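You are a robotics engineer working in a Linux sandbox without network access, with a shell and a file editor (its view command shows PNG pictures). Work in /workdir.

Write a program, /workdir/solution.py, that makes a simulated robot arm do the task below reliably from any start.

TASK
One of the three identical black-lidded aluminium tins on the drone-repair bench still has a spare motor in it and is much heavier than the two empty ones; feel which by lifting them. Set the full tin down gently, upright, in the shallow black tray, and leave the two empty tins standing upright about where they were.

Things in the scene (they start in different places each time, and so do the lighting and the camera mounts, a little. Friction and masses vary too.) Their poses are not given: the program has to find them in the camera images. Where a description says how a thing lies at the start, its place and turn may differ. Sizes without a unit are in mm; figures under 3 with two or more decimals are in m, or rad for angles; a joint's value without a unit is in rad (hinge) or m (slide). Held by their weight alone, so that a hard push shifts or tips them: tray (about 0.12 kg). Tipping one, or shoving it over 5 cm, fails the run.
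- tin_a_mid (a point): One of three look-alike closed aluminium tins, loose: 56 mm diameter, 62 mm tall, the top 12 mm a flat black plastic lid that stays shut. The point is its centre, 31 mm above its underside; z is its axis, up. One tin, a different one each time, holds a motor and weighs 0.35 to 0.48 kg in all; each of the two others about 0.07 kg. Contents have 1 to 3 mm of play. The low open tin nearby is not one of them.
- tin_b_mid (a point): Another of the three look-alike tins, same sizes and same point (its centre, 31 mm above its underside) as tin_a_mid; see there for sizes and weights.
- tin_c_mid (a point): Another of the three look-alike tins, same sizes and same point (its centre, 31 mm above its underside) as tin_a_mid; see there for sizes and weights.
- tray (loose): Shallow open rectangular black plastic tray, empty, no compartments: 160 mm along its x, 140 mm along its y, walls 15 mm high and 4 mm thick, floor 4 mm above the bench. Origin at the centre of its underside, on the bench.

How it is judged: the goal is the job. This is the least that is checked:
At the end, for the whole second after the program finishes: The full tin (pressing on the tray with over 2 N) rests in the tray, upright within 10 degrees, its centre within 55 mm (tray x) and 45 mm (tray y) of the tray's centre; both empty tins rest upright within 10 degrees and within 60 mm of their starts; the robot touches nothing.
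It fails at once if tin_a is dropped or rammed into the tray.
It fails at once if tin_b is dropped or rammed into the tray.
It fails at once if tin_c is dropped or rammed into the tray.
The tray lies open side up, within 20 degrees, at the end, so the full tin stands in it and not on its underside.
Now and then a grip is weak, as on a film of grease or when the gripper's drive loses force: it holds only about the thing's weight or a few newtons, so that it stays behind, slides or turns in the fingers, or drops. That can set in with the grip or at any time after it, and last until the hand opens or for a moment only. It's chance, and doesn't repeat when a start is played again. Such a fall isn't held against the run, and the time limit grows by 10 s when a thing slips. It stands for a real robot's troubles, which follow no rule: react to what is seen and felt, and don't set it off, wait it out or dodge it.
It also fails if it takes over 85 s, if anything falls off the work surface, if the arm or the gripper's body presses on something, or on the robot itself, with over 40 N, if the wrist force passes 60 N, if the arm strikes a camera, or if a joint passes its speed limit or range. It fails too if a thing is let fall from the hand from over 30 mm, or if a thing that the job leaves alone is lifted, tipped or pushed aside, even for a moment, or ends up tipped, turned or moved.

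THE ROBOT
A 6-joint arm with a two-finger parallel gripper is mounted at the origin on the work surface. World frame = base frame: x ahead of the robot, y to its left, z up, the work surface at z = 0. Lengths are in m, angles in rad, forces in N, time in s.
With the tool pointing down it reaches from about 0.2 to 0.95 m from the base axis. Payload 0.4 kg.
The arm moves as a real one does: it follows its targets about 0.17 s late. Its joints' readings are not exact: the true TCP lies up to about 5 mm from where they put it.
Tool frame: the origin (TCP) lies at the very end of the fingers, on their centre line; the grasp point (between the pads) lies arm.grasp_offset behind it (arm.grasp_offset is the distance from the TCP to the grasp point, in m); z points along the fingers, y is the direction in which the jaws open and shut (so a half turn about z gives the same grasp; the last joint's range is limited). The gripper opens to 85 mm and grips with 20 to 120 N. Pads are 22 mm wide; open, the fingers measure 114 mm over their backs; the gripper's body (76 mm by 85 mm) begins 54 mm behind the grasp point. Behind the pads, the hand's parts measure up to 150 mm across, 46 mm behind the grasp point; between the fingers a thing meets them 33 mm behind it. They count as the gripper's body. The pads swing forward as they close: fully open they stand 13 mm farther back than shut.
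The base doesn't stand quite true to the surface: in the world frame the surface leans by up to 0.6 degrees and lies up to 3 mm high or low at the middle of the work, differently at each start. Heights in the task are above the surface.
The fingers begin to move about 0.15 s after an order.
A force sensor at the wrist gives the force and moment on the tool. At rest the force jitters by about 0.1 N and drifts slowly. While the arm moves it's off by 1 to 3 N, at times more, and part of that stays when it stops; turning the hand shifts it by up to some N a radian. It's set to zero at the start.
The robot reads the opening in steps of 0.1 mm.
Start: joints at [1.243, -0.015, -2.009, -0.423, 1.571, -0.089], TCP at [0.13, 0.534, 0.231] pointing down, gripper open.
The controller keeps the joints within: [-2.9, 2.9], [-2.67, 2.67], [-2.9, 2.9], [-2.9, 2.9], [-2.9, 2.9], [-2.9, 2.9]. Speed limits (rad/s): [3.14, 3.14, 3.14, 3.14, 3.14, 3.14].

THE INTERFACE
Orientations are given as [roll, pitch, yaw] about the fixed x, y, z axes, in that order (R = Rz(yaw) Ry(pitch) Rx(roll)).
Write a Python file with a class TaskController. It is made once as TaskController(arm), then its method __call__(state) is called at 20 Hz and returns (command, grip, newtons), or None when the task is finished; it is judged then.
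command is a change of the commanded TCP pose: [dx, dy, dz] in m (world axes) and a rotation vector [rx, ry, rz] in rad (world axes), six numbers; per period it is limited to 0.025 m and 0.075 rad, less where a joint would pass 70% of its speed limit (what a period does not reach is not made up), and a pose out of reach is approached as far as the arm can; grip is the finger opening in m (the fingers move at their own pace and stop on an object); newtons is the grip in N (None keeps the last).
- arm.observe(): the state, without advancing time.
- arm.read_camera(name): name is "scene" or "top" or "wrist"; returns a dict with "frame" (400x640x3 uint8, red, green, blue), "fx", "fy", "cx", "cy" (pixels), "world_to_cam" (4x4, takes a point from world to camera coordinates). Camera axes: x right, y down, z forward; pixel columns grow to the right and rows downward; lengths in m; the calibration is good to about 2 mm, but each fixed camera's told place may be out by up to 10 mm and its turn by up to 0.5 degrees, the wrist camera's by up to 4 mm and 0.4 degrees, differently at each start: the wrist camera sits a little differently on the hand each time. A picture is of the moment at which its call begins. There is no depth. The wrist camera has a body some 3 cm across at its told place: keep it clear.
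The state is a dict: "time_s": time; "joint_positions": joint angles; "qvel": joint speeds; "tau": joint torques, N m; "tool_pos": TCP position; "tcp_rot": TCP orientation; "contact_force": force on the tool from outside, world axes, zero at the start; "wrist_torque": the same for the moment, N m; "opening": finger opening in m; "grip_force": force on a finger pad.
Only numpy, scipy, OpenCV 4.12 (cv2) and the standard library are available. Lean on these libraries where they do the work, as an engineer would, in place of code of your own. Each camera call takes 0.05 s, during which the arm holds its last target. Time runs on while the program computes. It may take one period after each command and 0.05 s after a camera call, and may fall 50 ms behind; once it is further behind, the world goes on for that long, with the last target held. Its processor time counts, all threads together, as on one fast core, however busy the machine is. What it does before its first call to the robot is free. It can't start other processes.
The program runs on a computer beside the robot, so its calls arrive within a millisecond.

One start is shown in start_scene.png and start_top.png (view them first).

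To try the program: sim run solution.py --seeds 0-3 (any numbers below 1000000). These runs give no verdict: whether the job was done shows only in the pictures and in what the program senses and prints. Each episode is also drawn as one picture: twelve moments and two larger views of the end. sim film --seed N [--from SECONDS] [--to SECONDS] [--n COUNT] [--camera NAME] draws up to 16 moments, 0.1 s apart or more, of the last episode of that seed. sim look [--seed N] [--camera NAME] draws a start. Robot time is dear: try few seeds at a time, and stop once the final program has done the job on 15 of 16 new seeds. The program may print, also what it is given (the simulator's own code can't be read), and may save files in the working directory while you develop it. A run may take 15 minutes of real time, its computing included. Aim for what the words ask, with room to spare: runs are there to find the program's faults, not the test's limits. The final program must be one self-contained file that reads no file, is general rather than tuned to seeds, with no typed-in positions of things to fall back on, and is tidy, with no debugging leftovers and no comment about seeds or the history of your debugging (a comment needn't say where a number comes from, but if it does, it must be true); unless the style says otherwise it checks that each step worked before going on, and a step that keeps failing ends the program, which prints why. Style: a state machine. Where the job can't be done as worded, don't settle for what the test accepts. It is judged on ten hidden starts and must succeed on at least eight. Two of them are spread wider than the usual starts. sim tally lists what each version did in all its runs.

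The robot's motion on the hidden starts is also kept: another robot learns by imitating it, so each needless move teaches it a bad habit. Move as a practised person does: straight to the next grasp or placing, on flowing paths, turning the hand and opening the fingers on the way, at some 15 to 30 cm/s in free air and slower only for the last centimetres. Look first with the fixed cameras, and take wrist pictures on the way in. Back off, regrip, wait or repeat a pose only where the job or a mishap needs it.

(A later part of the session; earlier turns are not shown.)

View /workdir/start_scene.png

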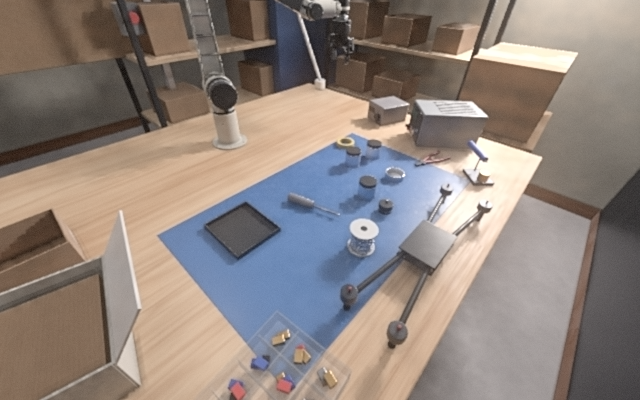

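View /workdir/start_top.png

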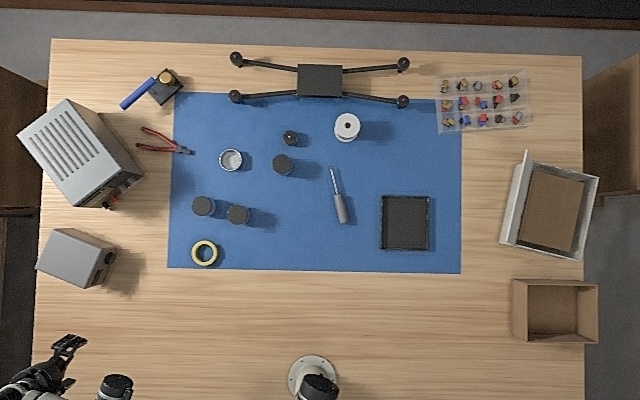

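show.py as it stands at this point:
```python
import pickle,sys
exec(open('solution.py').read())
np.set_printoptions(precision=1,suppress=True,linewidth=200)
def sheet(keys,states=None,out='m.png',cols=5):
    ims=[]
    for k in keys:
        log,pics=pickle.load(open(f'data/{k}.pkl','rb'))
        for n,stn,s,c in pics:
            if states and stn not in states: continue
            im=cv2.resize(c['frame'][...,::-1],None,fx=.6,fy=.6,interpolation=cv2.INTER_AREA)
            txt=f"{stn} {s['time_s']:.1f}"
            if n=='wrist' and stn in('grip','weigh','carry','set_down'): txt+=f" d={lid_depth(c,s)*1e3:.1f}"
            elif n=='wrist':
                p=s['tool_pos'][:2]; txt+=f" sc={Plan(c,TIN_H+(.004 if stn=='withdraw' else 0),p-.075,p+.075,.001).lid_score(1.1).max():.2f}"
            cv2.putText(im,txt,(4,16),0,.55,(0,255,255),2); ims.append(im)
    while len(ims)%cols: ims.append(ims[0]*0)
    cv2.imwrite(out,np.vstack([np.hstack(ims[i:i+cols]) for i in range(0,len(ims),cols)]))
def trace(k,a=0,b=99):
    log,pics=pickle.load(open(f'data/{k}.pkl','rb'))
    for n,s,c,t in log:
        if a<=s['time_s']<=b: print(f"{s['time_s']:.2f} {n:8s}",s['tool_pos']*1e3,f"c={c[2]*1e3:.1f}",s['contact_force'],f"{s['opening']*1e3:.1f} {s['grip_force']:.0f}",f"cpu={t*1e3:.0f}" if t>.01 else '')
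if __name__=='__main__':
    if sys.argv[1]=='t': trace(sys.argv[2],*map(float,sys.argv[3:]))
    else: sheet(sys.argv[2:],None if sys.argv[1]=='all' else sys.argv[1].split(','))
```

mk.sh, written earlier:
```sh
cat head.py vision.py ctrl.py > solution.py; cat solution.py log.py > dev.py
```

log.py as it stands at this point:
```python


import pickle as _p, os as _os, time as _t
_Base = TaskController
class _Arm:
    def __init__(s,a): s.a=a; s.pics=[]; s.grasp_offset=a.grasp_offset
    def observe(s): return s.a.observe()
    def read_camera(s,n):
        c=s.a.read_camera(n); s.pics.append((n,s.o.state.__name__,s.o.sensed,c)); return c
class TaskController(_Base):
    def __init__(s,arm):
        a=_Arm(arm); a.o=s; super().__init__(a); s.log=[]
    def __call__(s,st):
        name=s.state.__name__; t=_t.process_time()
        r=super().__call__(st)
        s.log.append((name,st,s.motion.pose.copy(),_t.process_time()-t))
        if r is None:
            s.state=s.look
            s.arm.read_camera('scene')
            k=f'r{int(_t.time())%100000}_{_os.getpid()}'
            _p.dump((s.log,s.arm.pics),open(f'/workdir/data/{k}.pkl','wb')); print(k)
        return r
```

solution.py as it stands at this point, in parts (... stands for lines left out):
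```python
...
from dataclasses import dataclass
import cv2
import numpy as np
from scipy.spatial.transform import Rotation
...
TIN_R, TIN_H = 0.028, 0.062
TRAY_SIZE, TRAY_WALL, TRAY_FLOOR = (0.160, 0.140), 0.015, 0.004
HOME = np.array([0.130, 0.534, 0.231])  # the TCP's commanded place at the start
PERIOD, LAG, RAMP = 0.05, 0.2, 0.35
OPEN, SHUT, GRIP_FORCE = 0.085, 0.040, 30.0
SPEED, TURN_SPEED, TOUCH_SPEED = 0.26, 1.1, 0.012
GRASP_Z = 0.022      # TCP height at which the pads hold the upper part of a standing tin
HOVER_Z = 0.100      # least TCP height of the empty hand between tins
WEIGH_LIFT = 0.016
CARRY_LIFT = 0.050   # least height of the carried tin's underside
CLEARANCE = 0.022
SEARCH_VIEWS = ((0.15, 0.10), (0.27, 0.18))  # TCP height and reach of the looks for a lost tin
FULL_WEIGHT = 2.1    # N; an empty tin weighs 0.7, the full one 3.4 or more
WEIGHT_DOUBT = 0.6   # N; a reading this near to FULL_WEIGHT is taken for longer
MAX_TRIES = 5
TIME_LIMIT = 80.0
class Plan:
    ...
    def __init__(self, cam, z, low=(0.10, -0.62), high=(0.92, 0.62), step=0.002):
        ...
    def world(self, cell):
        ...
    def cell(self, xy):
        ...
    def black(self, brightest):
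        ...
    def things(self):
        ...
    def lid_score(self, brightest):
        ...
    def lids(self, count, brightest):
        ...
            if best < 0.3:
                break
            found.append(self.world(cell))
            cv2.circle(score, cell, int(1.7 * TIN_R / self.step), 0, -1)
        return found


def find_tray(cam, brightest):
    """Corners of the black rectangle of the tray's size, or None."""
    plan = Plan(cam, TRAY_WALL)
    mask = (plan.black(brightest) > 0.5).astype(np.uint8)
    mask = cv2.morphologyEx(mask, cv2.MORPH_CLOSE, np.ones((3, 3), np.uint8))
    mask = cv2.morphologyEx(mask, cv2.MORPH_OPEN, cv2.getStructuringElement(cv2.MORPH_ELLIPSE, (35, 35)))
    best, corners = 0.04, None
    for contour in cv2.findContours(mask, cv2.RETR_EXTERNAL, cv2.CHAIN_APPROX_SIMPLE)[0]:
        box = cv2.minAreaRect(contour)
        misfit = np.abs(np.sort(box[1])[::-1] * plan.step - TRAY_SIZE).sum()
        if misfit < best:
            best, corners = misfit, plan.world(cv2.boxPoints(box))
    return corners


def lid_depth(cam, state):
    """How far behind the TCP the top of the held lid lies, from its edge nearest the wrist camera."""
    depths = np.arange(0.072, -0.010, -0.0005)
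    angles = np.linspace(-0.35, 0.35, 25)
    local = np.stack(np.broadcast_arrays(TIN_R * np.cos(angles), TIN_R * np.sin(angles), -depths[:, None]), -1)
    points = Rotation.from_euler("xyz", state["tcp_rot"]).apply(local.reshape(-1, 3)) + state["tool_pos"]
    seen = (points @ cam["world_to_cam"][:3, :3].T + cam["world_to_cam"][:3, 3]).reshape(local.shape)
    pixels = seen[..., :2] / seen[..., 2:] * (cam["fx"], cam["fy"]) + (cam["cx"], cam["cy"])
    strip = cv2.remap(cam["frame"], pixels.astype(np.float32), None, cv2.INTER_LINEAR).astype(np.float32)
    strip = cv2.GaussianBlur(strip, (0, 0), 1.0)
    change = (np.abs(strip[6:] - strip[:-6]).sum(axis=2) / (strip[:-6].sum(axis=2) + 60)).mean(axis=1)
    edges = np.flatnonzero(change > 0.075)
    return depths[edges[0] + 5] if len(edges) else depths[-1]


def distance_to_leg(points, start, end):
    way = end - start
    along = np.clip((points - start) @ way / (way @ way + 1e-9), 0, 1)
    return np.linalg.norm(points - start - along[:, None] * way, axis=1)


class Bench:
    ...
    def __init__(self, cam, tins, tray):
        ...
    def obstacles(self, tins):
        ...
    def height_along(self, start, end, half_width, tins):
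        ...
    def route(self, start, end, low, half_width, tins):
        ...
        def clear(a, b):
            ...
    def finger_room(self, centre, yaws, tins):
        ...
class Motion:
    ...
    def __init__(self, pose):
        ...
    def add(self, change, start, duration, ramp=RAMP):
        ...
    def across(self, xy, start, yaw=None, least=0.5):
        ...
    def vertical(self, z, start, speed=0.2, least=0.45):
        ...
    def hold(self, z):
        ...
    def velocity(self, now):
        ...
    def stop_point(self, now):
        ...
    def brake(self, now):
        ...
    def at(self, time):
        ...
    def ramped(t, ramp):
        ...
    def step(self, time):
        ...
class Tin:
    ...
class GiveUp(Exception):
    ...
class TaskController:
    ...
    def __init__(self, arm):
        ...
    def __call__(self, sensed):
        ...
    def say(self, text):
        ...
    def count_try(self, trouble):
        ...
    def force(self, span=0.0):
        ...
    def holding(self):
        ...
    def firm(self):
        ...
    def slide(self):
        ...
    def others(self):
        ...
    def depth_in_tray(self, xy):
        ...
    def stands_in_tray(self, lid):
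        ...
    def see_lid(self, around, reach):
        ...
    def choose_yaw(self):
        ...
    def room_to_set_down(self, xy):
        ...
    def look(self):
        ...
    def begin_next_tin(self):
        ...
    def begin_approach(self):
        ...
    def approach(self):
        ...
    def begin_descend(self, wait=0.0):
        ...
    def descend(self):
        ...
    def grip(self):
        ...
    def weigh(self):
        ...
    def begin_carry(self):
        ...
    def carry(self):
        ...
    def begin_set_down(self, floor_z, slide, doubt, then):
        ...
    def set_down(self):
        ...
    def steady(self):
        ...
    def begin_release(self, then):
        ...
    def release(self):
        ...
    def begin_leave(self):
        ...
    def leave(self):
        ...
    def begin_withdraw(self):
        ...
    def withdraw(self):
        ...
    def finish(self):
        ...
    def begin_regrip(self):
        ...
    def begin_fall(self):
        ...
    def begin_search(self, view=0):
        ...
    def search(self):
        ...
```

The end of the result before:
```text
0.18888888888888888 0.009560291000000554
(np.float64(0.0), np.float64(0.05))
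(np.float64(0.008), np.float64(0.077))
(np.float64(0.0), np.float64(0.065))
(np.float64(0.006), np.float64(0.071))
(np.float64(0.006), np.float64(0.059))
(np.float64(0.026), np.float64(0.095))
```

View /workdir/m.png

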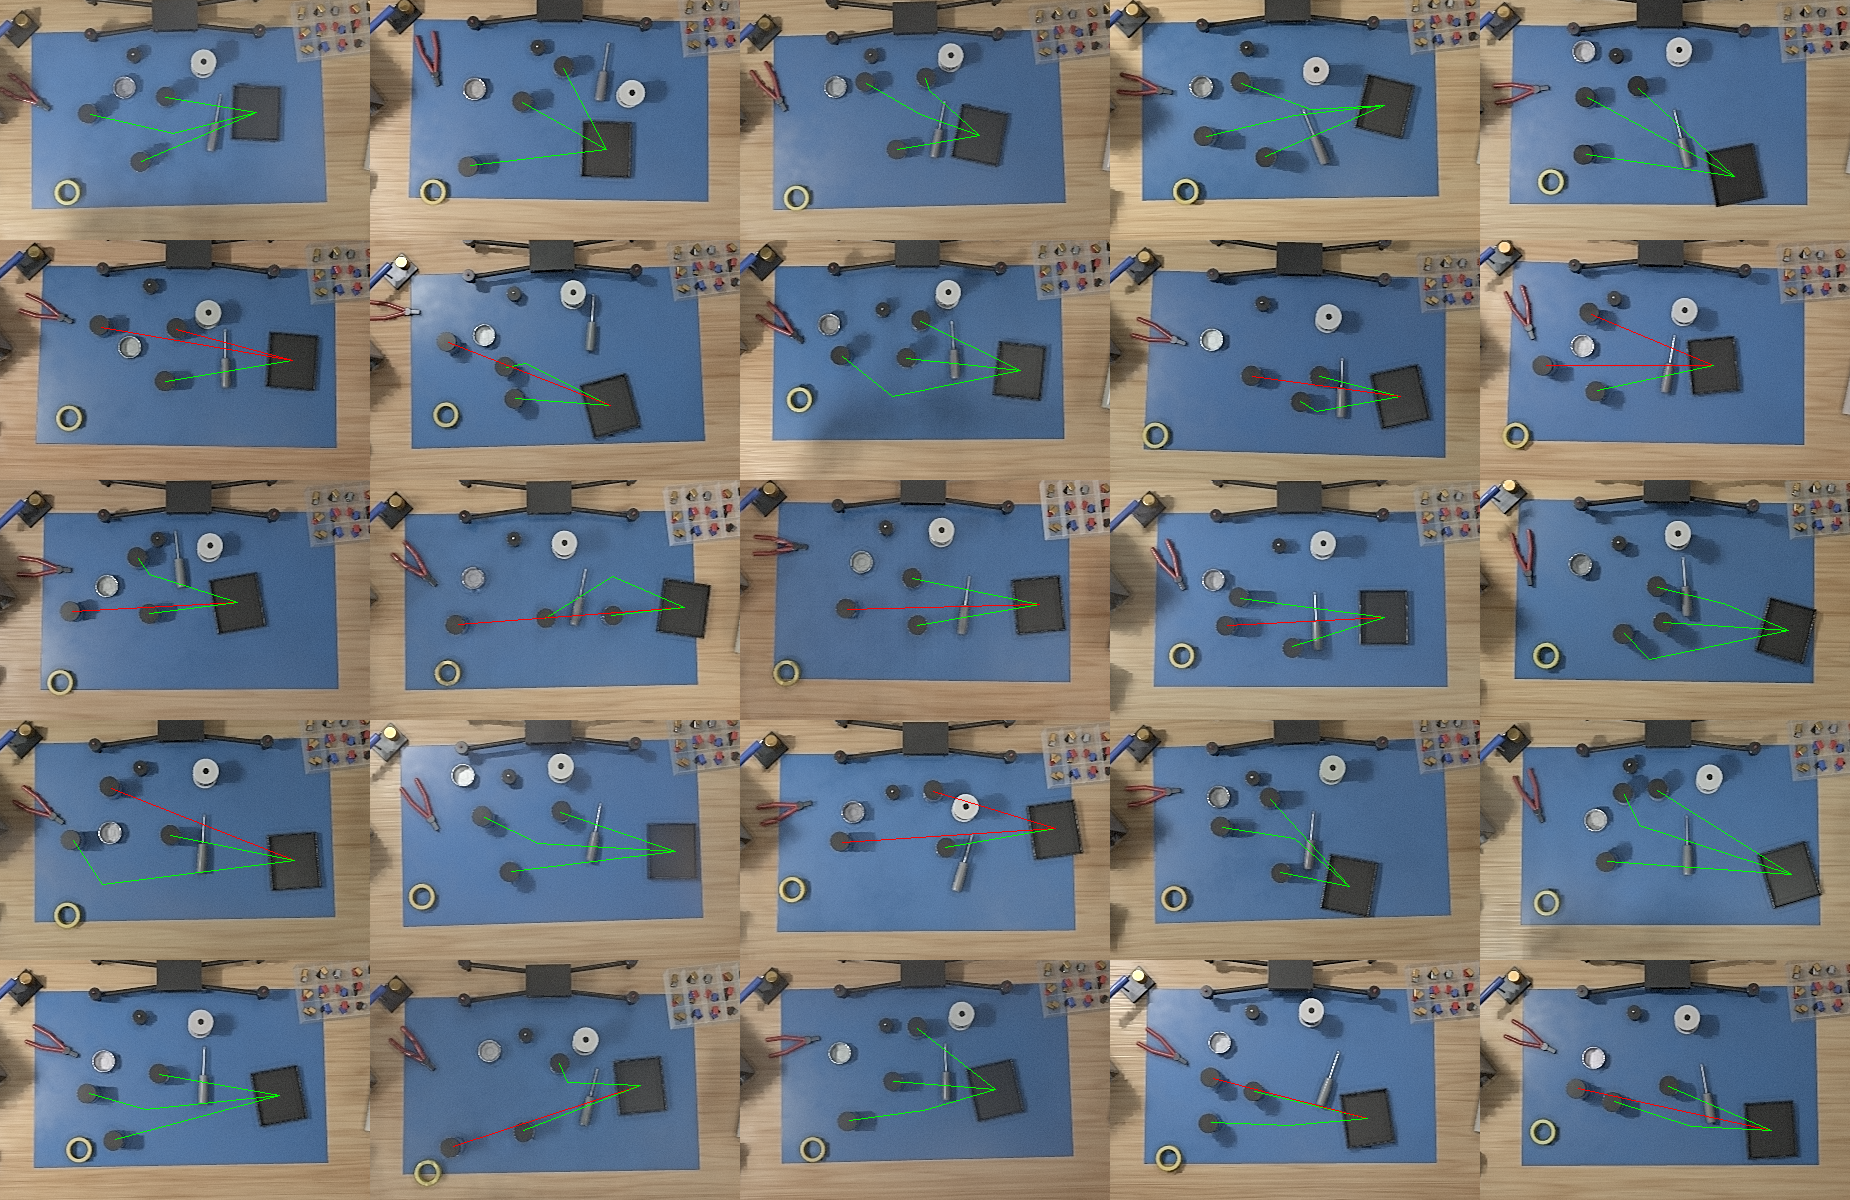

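```bash
cd /workdir; mk(){ (cat dev.py; echo "KIND,WHERE,DELAY='$2','$3',$4"; cat inj.py) > $1.py; }
mk ia drop carry 1.1; mk ib weak carry 0.7
sim run ia.py --seeds 14,4,13; sim run ib.py --seeds 11
```

```text
seed 14: ran (9.9 s)
  peaks (forces smoothed over 0.04 s; joint_speed as a share of its limit): {'wrist_N': 5.14, 'joint_speed': 0.28}
  printed:
    4.0 s: the tin at [0.52 0.3 ] weighs 3.9 N
    5.8 s: the tin fell from the fingers
    8.5 s: giving up: the tin is not seen standing upright near where it was lost
    r16310_11953
seed 4: ran (14.65 s)
  peaks (forces smoothed over 0.04 s; joint_speed as a share of its limit): {'wrist_N': 4.49, 'joint_speed': 0.19}
  printed:
    4.3 s: the tin at [0.54 0.2 ] weighs 1.1 N
    8.8 s: the tin at [0.47 0.04] weighs 3.5 N
    10.5 s: the tin fell from the fingers
    13.2 s: giving up: the tin is not seen standing upright near where it was lost
    r16330_11951
seed 13: ran (19.15 s)
  peaks (forces smoothed over 0.04 s; joint_speed as a share of its limit): {'wrist_N': 5.56, 'joint_speed': 0.17}
  printed:
    4.2 s: the tin at [0.52 0.23] weighs 0.9 N
    8.8 s: the tin at [0.47 0.09] weighs 4.0 N
    10.4 s: the tin fell from the fingers
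    14.2 s: the tin at [ 0.5  -0.14] weighs 3.9 N
    17.8 s: the full tin stands in the tray
    r16332_11955
seed 4 drawn, picture: /workdir/pics/film_43_4.png
seed 13 drawn, picture: /workdir/pics/film_43_13.png
seed 14 drawn, picture: /workdir/pics/film_43_14.png
3 run
seed 11: ran (14.0 s)
  peaks (forces smoothed over 0.04 s; joint_speed as a share of its limit): {'wrist_N': 6.43, 'joint_speed': 0.24}
  printed:
    3.5 s: the tin at [0.34 0.3 ] weighs 4.2 N
    4.5 s: the grip is weak, setting the tin down
    7.8 s: the tin at [0.34 0.11] weighs 3.2 N
    12.6 s: the full tin stands in the tray
    r16371_15396
seed 11 drawn, picture: /workdir/pics/film_44_11.png
1 run
```

```bash
cd /workdir; python3 show.py carry,search,look r16310_11953 r16330_11951 r16332_11955
```

View /workdir/m.png

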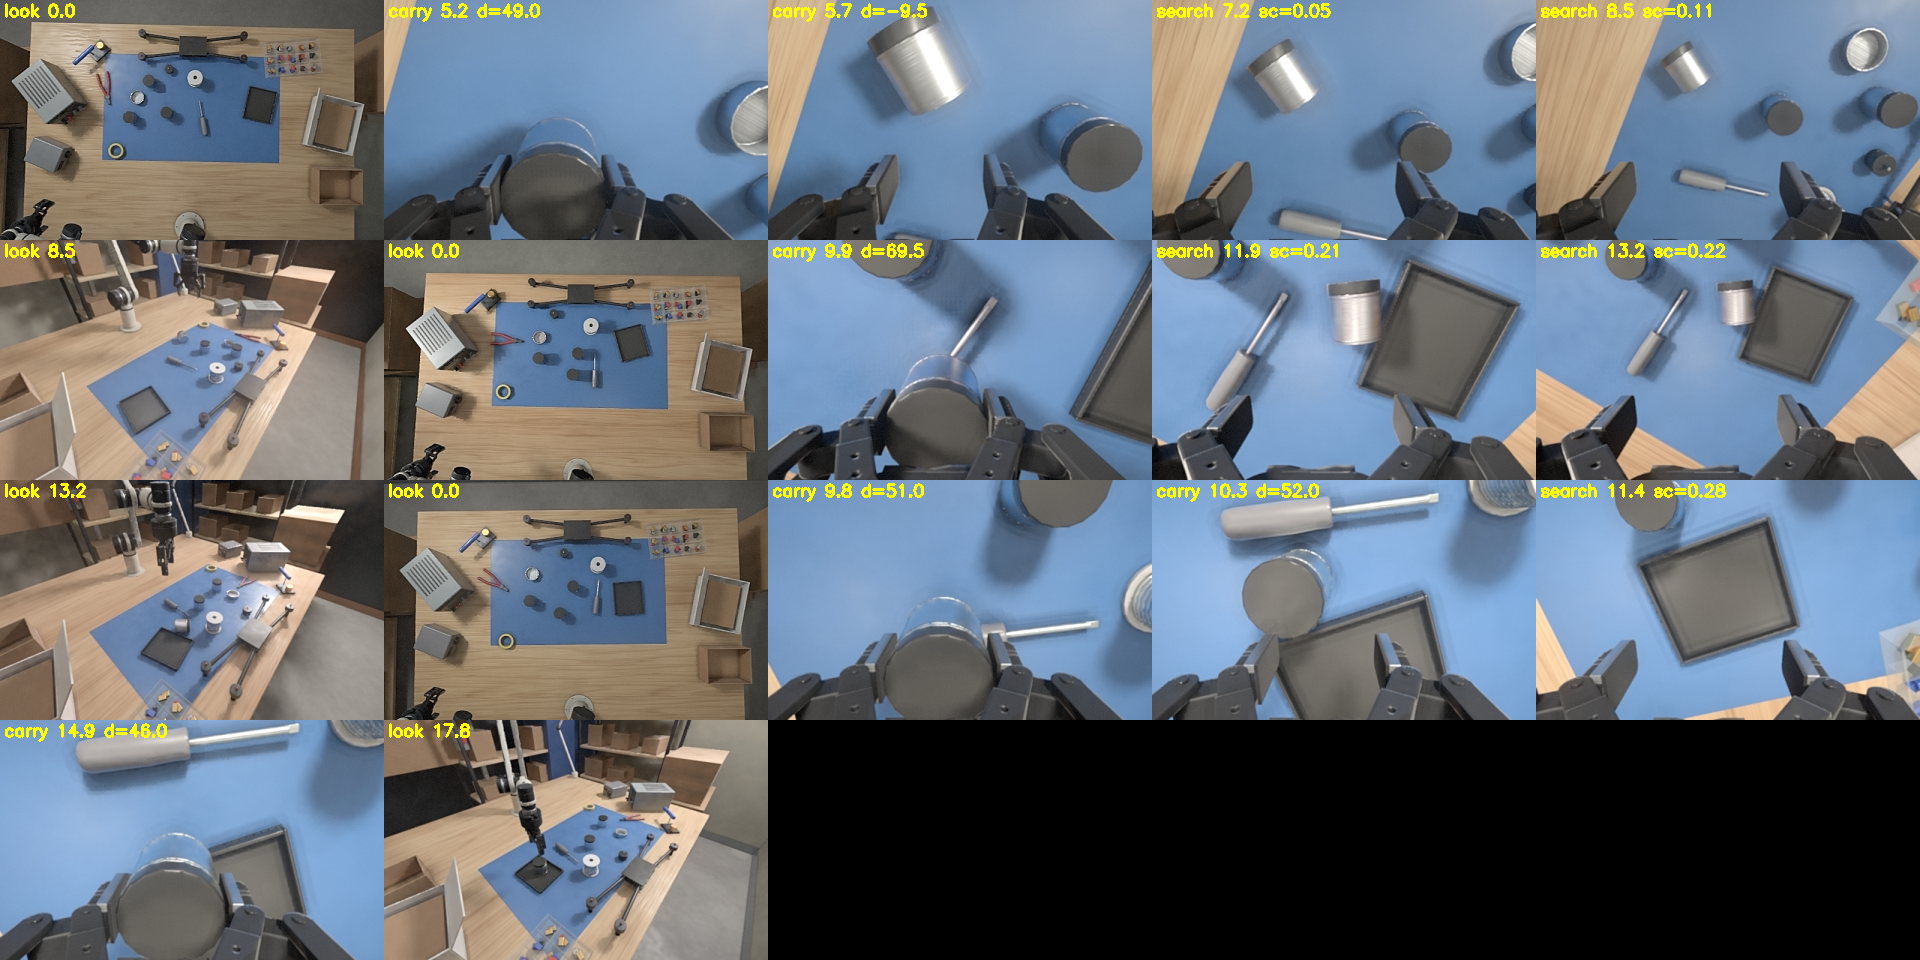

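```bash
cd /workdir; cat > v6.py <<'E'
import pickle,glob
src=open('solution.py').read()
exec(src.replace("    edges = np.flatnonzero(change","    global ST,CH; ST,CH=strip,change\n    edges = np.flatnonzero(change"))
S=[]
for f in sorted(glob.glob('data/r*.pkl')):
    log,pics=pickle.load(open(f,'rb'));r=[]
    for n,stn,s,c in pics:
        if n=='wrist' and stn in('grip','weigh','carry','steady') and s['grip_force']>0.5:
            d=lid_depth(c,s);r.append(f"{stn[0]}{d*1e3:.0f}")
            if stn=='grip' or d>.058:
                i=int(round((.072-d)/.0005))-5
                r[-1]+=f"({CH[:max(i-8,1)].max():.2f}/{CH[i:i+10].max():.2f})"
                S.append(ST[...,::-1].astype(np.uint8).copy());S[-1][i+5,:4]=(0,0,255)
    print(f[5:-4],*r)
while len(S)%36:S.append(S[0]*0)
cv2.imwrite('m.png',cv2.resize(np.vstack([np.hstack(S[i:i+36]) for i in range(0,len(S),36)]),None,fx=2,fy=2))
E
python3 v6.py
```

View /workdir/m.png

```text
r15504_5888 g48(0.01/0.20) w48 c48 c48 c48
r15507_5889 g51(0.02/0.27) w51 g49(0.02/0.22) w49 c49 c49 c49
r15510_5887 g46(0.03/0.10) w45 g46(0.02/0.18) w46 c46 c46
r15510_5890 g46(0.03/0.31) w46 g45(0.02/0.22) w43 c42 c43 c43
r15562_10582 g48(0.02/0.42) w48 c48 c48 c48
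r15565_10587 g46(0.02/0.22) w46 g48(0.02/0.25) w48 c48 c48
r15566_10581 g45(0.02/0.19) w45 g48(0.03/0.18) w48 c48 c48
r15580_10585 g50(0.02/0.16) w37 g51(0.02/0.17) w51 g51(0.02/0.15) w51 c51 c51 c51
r15582_11875 g45(0.03/0.17) w45 g45(0.02/0.12) w45 c45 c44
r15587_12347 g69(0.10/0.12) w69(0.09/0.12) g42(0.05/0.32) w42 c42 c41
r15598_12321 g45(0.03/0.37) w45 g46(0.03/0.33) w44 g47(0.02/0.18) w47 c48 c48
r15599_14119 g42(0.01/0.33) w42 c42 c42 c42 c43
r15606_14695 g48(0.02/0.23) w48 g51(0.02/0.17) w51 c51 c51
r15614_16175 g48(0.02/0.10) w48 c48 c48 c48 c48
r15620_14215 g46(0.02/0.18) w32 g47(0.02/0.19) w47 g46(0.02/0.22) w45 g48(0.03/0.22) w48 c48 c49
r15621_16466 g46(0.01/0.19) w46 g45(0.01/0.18) w45 c45 c45
r15630_17361 g46(0.03/0.24) w46 g48(0.02/0.30) w48 g46(0.02/0.30) w46 c47
r15637_18406 g49(0.02/0.30) w49 g48(0.02/0.25) w48 c48 c48 c48
r15637_19376 g47(0.02/0.32) w47 c47 c48 c48
r15651_19407 g44(0.02/0.19) w44 g44(0.02/0.25) w44 g48(0.02/0.34) w48 c48 c48
r16066_2769 g48(0.03/0.10) w48 c49
r16083_2768 g42(0.01/0.35) w42 c42 g42(0.01/0.30) w43 c42 c43
r16087_2765 g48(0.01/0.20) w48 c45 g44(0.03/0.36) w44 c44 c44
r16127_8019 g42(0.01/0.35) w42 c42 c42 g43(0.02/0.32) w42 c43 c43
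r16153_9483 g48(0.01/0.20) w48 c48 c48
r16178_10373 g49(0.03/0.42) w48 c49 c49 s49
r16310_11953 g48(0.03/0.10) w48 c49
r16330_11951 g45(0.02/0.19) w45 g48(0.03/0.18) w48 c69(0.08/0.08)
r16332_11955 g49(0.02/0.21) w48 g51(0.02/0.18) w51 c51 g46(0.02/0.25) w46 c46
r16371_15396 g42(0.01/0.35) w42 c42 c37 g40(0.01/0.33) w40 c41 c41
```

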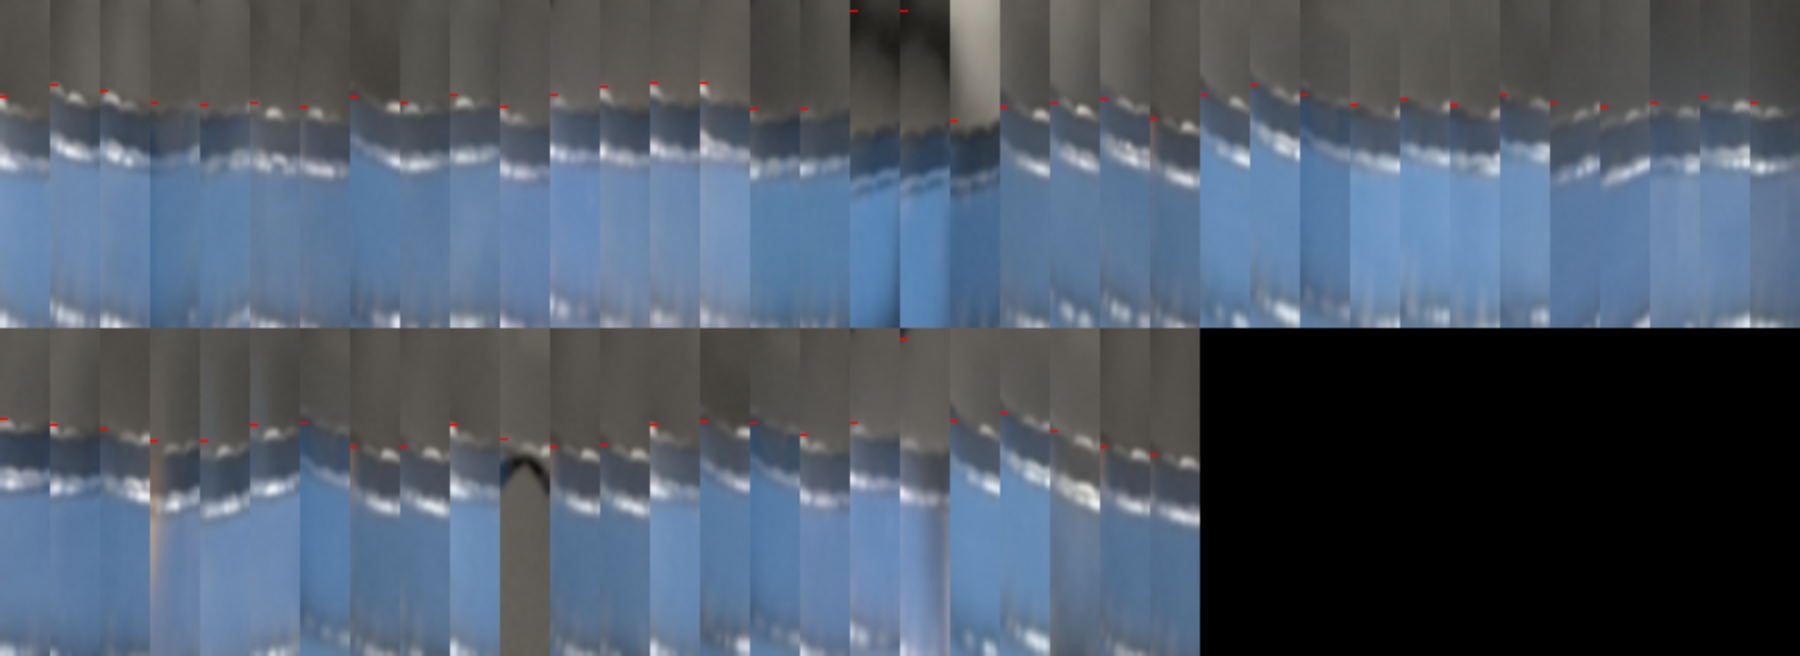

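```bash
cd /workdir; python3 - <<'E'
s=open('vision.py').read()
i=s.index("def lid_depth");j=s.index("def distance_to_leg")
s=s[:i]+'''def tin_wall(cam, sensed):
    """The level edges on the held tin's side that faces the wrist camera; a row for each half millimetre down."""
    along = np.arange(-0.060, 0.022, 0.0005)
    angles = np.linspace(-0.35, 0.35, 25)
    local = np.stack(np.broadcast_arrays(TIN_R * np.cos(angles), TIN_R * np.sin(angles), along[:, None]), -1)
    points = Rotation.from_euler("xyz", sensed["tcp_rot"]).apply(local.reshape(-1, 3)) + sensed["tool_pos"]
    seen = (points @ cam["world_to_cam"][:3, :3].T + cam["world_to_cam"][:3, 3]).reshape(local.shape)
    pixels = seen[..., :2] / seen[..., 2:] * (cam["fx"], cam["fy"]) + (cam["cx"], cam["cy"])
    strip = cv2.remap(cam["frame"], pixels.astype(np.float32), None, cv2.INTER_LINEAR).astype(np.float32)
    r, g, b = cv2.split(cv2.GaussianBlur(strip, (0, 0), 2.0))
    return np.diff(np.dstack([np.log(g + 20), 4 * (b - r) / (b + r + 10)]), axis=0)


def wall_slide(before, after):
    """How far the lid and its rim have moved down between two `tin_wall`s."""
    match = cv2.matchTemplate(after, before[6:78], cv2.TM_CCORR_NORMED)
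    return max(int(np.argmax(match)) - 6, 0) * 0.0005


'''+s[j:]
s=s.replace('''

def find_tray''','''
    def fallen_tin(self):
        """Centre of a tin on its side (a shiny body, a black band at one end) and the heading of its lid, or None."""
        shiny = np.clip((0.17 - np.abs(self.blue)) / 0.06, 0, 1) * np.clip((self.value / self.usual - 0.55) / 0.25, 0, 1)
        layers = np.dstack([shiny, self.black(0.85)])
        size = layers.shape[1::-1]

        def best_at(degrees):
            turn = cv2.getRotationMatrix2D((size[0] / 2, size[1] / 2), float(degrees), 1)
            bright, black = cv2.split(cv2.warpAffine(layers, turn, size))

            def mean(layer, x, y, length, width):
                box = cv2.blur(layer, tuple(int(side / self.step) | 1 for side in (length, width)))
                return np.roll(box, (-round(y / self.step), -round(x / self.step)), axis=(0, 1))

            body = mean(bright, -0.006, 0, 0.048, 0.044)
            band = mean(black * (1 - bright), 0.025, 0, 0.010, 0.046)
            around = (mean(bright, -0.037, 0, 0.008, 0.044) + mean(bright, 0, 0.035, 0.05, 0.01)
                      + mean(bright, 0, -0.035, 0.05, 0.01) + 0.3 * mean(black, 0.039, 0, 0.008, 0.046))
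            _, score, _, cell = cv2.minMaxLoc(body * band * np.clip(1 - around / 2, 0, 1))
            return score, degrees, self.world(cv2.invertAffineTransform(turn) @ [*cell, 1])

        def best_of(angles):
            return max(map(best_at, angles), key=lambda found: found[0])

        rough = best_of(range(0, 360, 15))[1]
        score, degrees, centre = best_of(range(rough - 9, rough + 10, 3))
        print(score)
        return (centre, np.radians(degrees)) if score > 0.3 else None


def find_tray''')
open('vision.py','w').write(s)
E
sh mk.sh; cat > v6.py <<'E'
import pickle,glob,time
exec(open('solution.py').read())
for f in sorted(glob.glob('data/r*.pkl')):
    log,pics=pickle.load(open(f,'rb'));r=[]
    for n,stn,s,c in pics:
        if n=='wrist' and stn=='grip': ref=tin_wall(c,s);r.append('|')
        if n=='wrist' and stn in('weigh','carry','steady') and s['grip_force']>0.5:
            w=tin_wall(c,s);m=cv2.matchTemplate(w,ref[6:78],cv2.TM_CCORR_NORMED).ravel();k=m.argmax();m2=m.copy();m2[max(k-8,0):k+9]=0
            r.append(f"{stn[0]}{wall_slide(ref,w)*1e3:.0f}({m.max():.2f}/{m2.max():.2f})")
    print(f[5:-4],*r)
out=[]
for k in 'r16310_11953 r16330_11951 r16332_11955 r16066_2769 r16087_2765 r16083_2768'.split():
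    log,pics=pickle.load(open(f'data/{k}.pkl','rb'))
    for n,stn,s,c in [p for p in pics if p[1]=='search'][:2]:
        p=s['tool_pos'][:2];t=time.process_time();P=Plan(c,.04,p-.17,p+.17,.002);r=P.fallen_tin();print(k,r,time.process_time()-t)
        im=np.dstack([np.clip(P.value,0,255)]*3).astype(np.uint8);im=cv2.resize(im,None,fx=2.5,fy=2.5)
        if r: cv2.polylines(im,[(cv2.boxPoints((tuple(P.cell(r[0])),(31,28),np.degrees(r[1])))*2.5+.75).astype(np.int32)],True,(0,0,255));cv2.circle(im,(P.cell(r[0]+.025*np.array([np.cos(r[1]),np.sin(r[1])]))*2.5).astype(int),3,(0,255,0))
        out.append(im)
cv2.imwrite('m.png',np.hstack(out[:4]))
E
python3 v6.py
```

View /workdir/m.png

```text
r15504_5888 | w0(1.00/0.47) c0(0.96/0.53) c0(0.99/0.43) c0(0.98/0.43)
r15507_5889 | w0(1.00/0.56) | w0(1.00/0.40) c0(0.99/0.37) c0(0.88/0.34) c0(0.97/0.37)
r15510_5887 | w1(0.97/0.38) | w0(0.99/0.38) c0(0.99/0.40) c0(0.93/0.45)
r15510_5890 | w0(0.99/0.57) | w3(0.99/0.40) c3(0.99/0.40) c3(0.97/0.35) c3(0.96/0.39)
r15562_10582 | w0(1.00/0.52) c0(1.00/0.52) c0(0.97/0.53) c0(0.98/0.52)
r15565_10587 | w0(1.00/0.49) | w0(1.00/0.56) c0(1.00/0.56) c0(0.96/0.58)
r15566_10581 | w0(1.00/0.49) | w0(1.00/0.44) c0(0.98/0.41) c0(0.96/0.43)
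r15580_10585 | w13(0.99/0.45) | w0(1.00/0.48) | w0(0.99/0.47) c0(0.99/0.47) c0(0.98/0.47) c0(0.97/0.46)
r15582_11875 | w0(1.00/0.39) | w0(1.00/0.36) c0(0.99/0.36) c0(0.91/0.37)
r15587_12347 | w0(0.99/0.28) | w0(0.99/0.20) c0(0.97/0.22) c1(0.65/0.15)
r15598_12321 | w0(1.00/0.60) | w2(0.96/0.41) | w0(1.00/0.69) c0(1.00/0.64) c0(0.92/0.65)
r15599_14119 | w0(0.98/0.61) c0(0.94/0.64) c0(0.99/0.61) c0(0.94/0.62) c0(0.96/0.61)
r15606_14695 | w0(1.00/0.56) | w0(1.00/0.61) c0(1.00/0.60) c0(0.96/0.62)
r15614_16175 | w0(1.00/0.47) c0(0.98/0.46) c0(0.98/0.53) c0(0.93/0.46) c0(0.96/0.55)
r15620_14215 | w14(0.98/0.53) | w0(1.00/0.41) | w0(1.00/0.42) | w0(1.00/0.46) c0(1.00/0.48) c0(0.98/0.48)
r15621_16466 | w0(1.00/0.44) | w0(0.99/0.54) c0(0.99/0.53) c0(0.98/0.55)
r15630_17361 | w0(1.00/0.38) | w0(1.00/0.59) | w0(1.00/0.61) c0(0.99/0.45)
r15637_18406 | w0(1.00/0.40) | w0(1.00/0.41) c0(0.98/0.41) c0(0.92/0.38) c0(0.98/0.41)
r15637_19376 | w0(1.00/0.48) c0(0.99/0.47) c0(0.97/0.48) c0(0.90/0.51)
r15651_19407 | w0(0.99/0.32) | w0(1.00/0.37) | w0(1.00/0.53) c0(0.99/0.57) c0(0.95/0.41)
r16066_2769 | w0(1.00/0.48) c0(0.99/0.50)
r16083_2768 | w0(0.98/0.60) c0(0.98/0.61) | w0(1.00/0.54) c0(1.00/0.55) c0(0.99/0.57)
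r16087_2765 | w0(0.99/0.47) c2(0.92/0.47) | w14(0.63/0.26) c14(0.32/0.30) c0(0.28/0.27)
r16127_8019 | w0(0.98/0.60) c0(0.96/0.62) c0(0.99/0.62) | w0(1.00/0.58) c0(0.99/0.59) c0(0.98/0.62)
r16153_9483 | w0(0.99/0.47) c0(0.91/0.49) c0(0.98/0.43)
r16178_10373 | w0(1.00/0.52) c0(0.99/0.53) c0(0.98/0.53) s0(0.68/0.36)
r16310_11953 | w0(1.00/0.48) c0(0.99/0.49)
r16330_11951 | w0(1.00/0.49) | w0(1.00/0.42) c4(0.96/0.44)
r16332_11955 | w0(1.00/0.59) | w0(1.00/0.60) c0(0.99/0.61) | w0(0.98/0.31) c0(0.95/0.25)
r16371_15396 | w0(0.98/0.60) c0(0.95/0.60) c6(0.93/0.38) | w0(0.98/0.60) c0(0.98/0.62) c0(0.98/0.64)
0.4411736726760864
r16310_11953 (array([0.37870692, 0.12221529]), np.float64(2.670353755551324)) 0.03016750400000001
0.4478360712528229
r16310_11953 (array([0.37642255, 0.11954837]), np.float64(2.6179938779914944)) 0.03511434000000002
0.6494468450546265
r16330_11951 (array([ 0.60374443, -0.15271768]), np.float64(5.340707511102648)) 0.030107676999999944
0.6995870471000671
r16330_11951 (array([ 0.60828789, -0.14126858]), np.float64(0.7330382858376184)) 0.030331008999999964
0.2280419021844864
r16332_11955 None 0.03372471499999996
0.43298184871673584
r16066_2769 (array([0.62381318, 0.23573224]), np.float64(3.141592653589793)) 0.025592645999999997
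0.4439646303653717
r16066_2769 (array([0.62383099, 0.23589948]), np.float64(3.141592653589793)) 0.02537579499999998
0.7183823585510254
r16087_2765 (array([0.43033643, 0.05246752]), np.float64(5.8643062867009474)) 0.036040951000000154
0.4618699550628662
r16083_2768 (array([ 0.50576396, -0.11395639]), np.float64(3.717551306747922)) 0.043572596999999824
```

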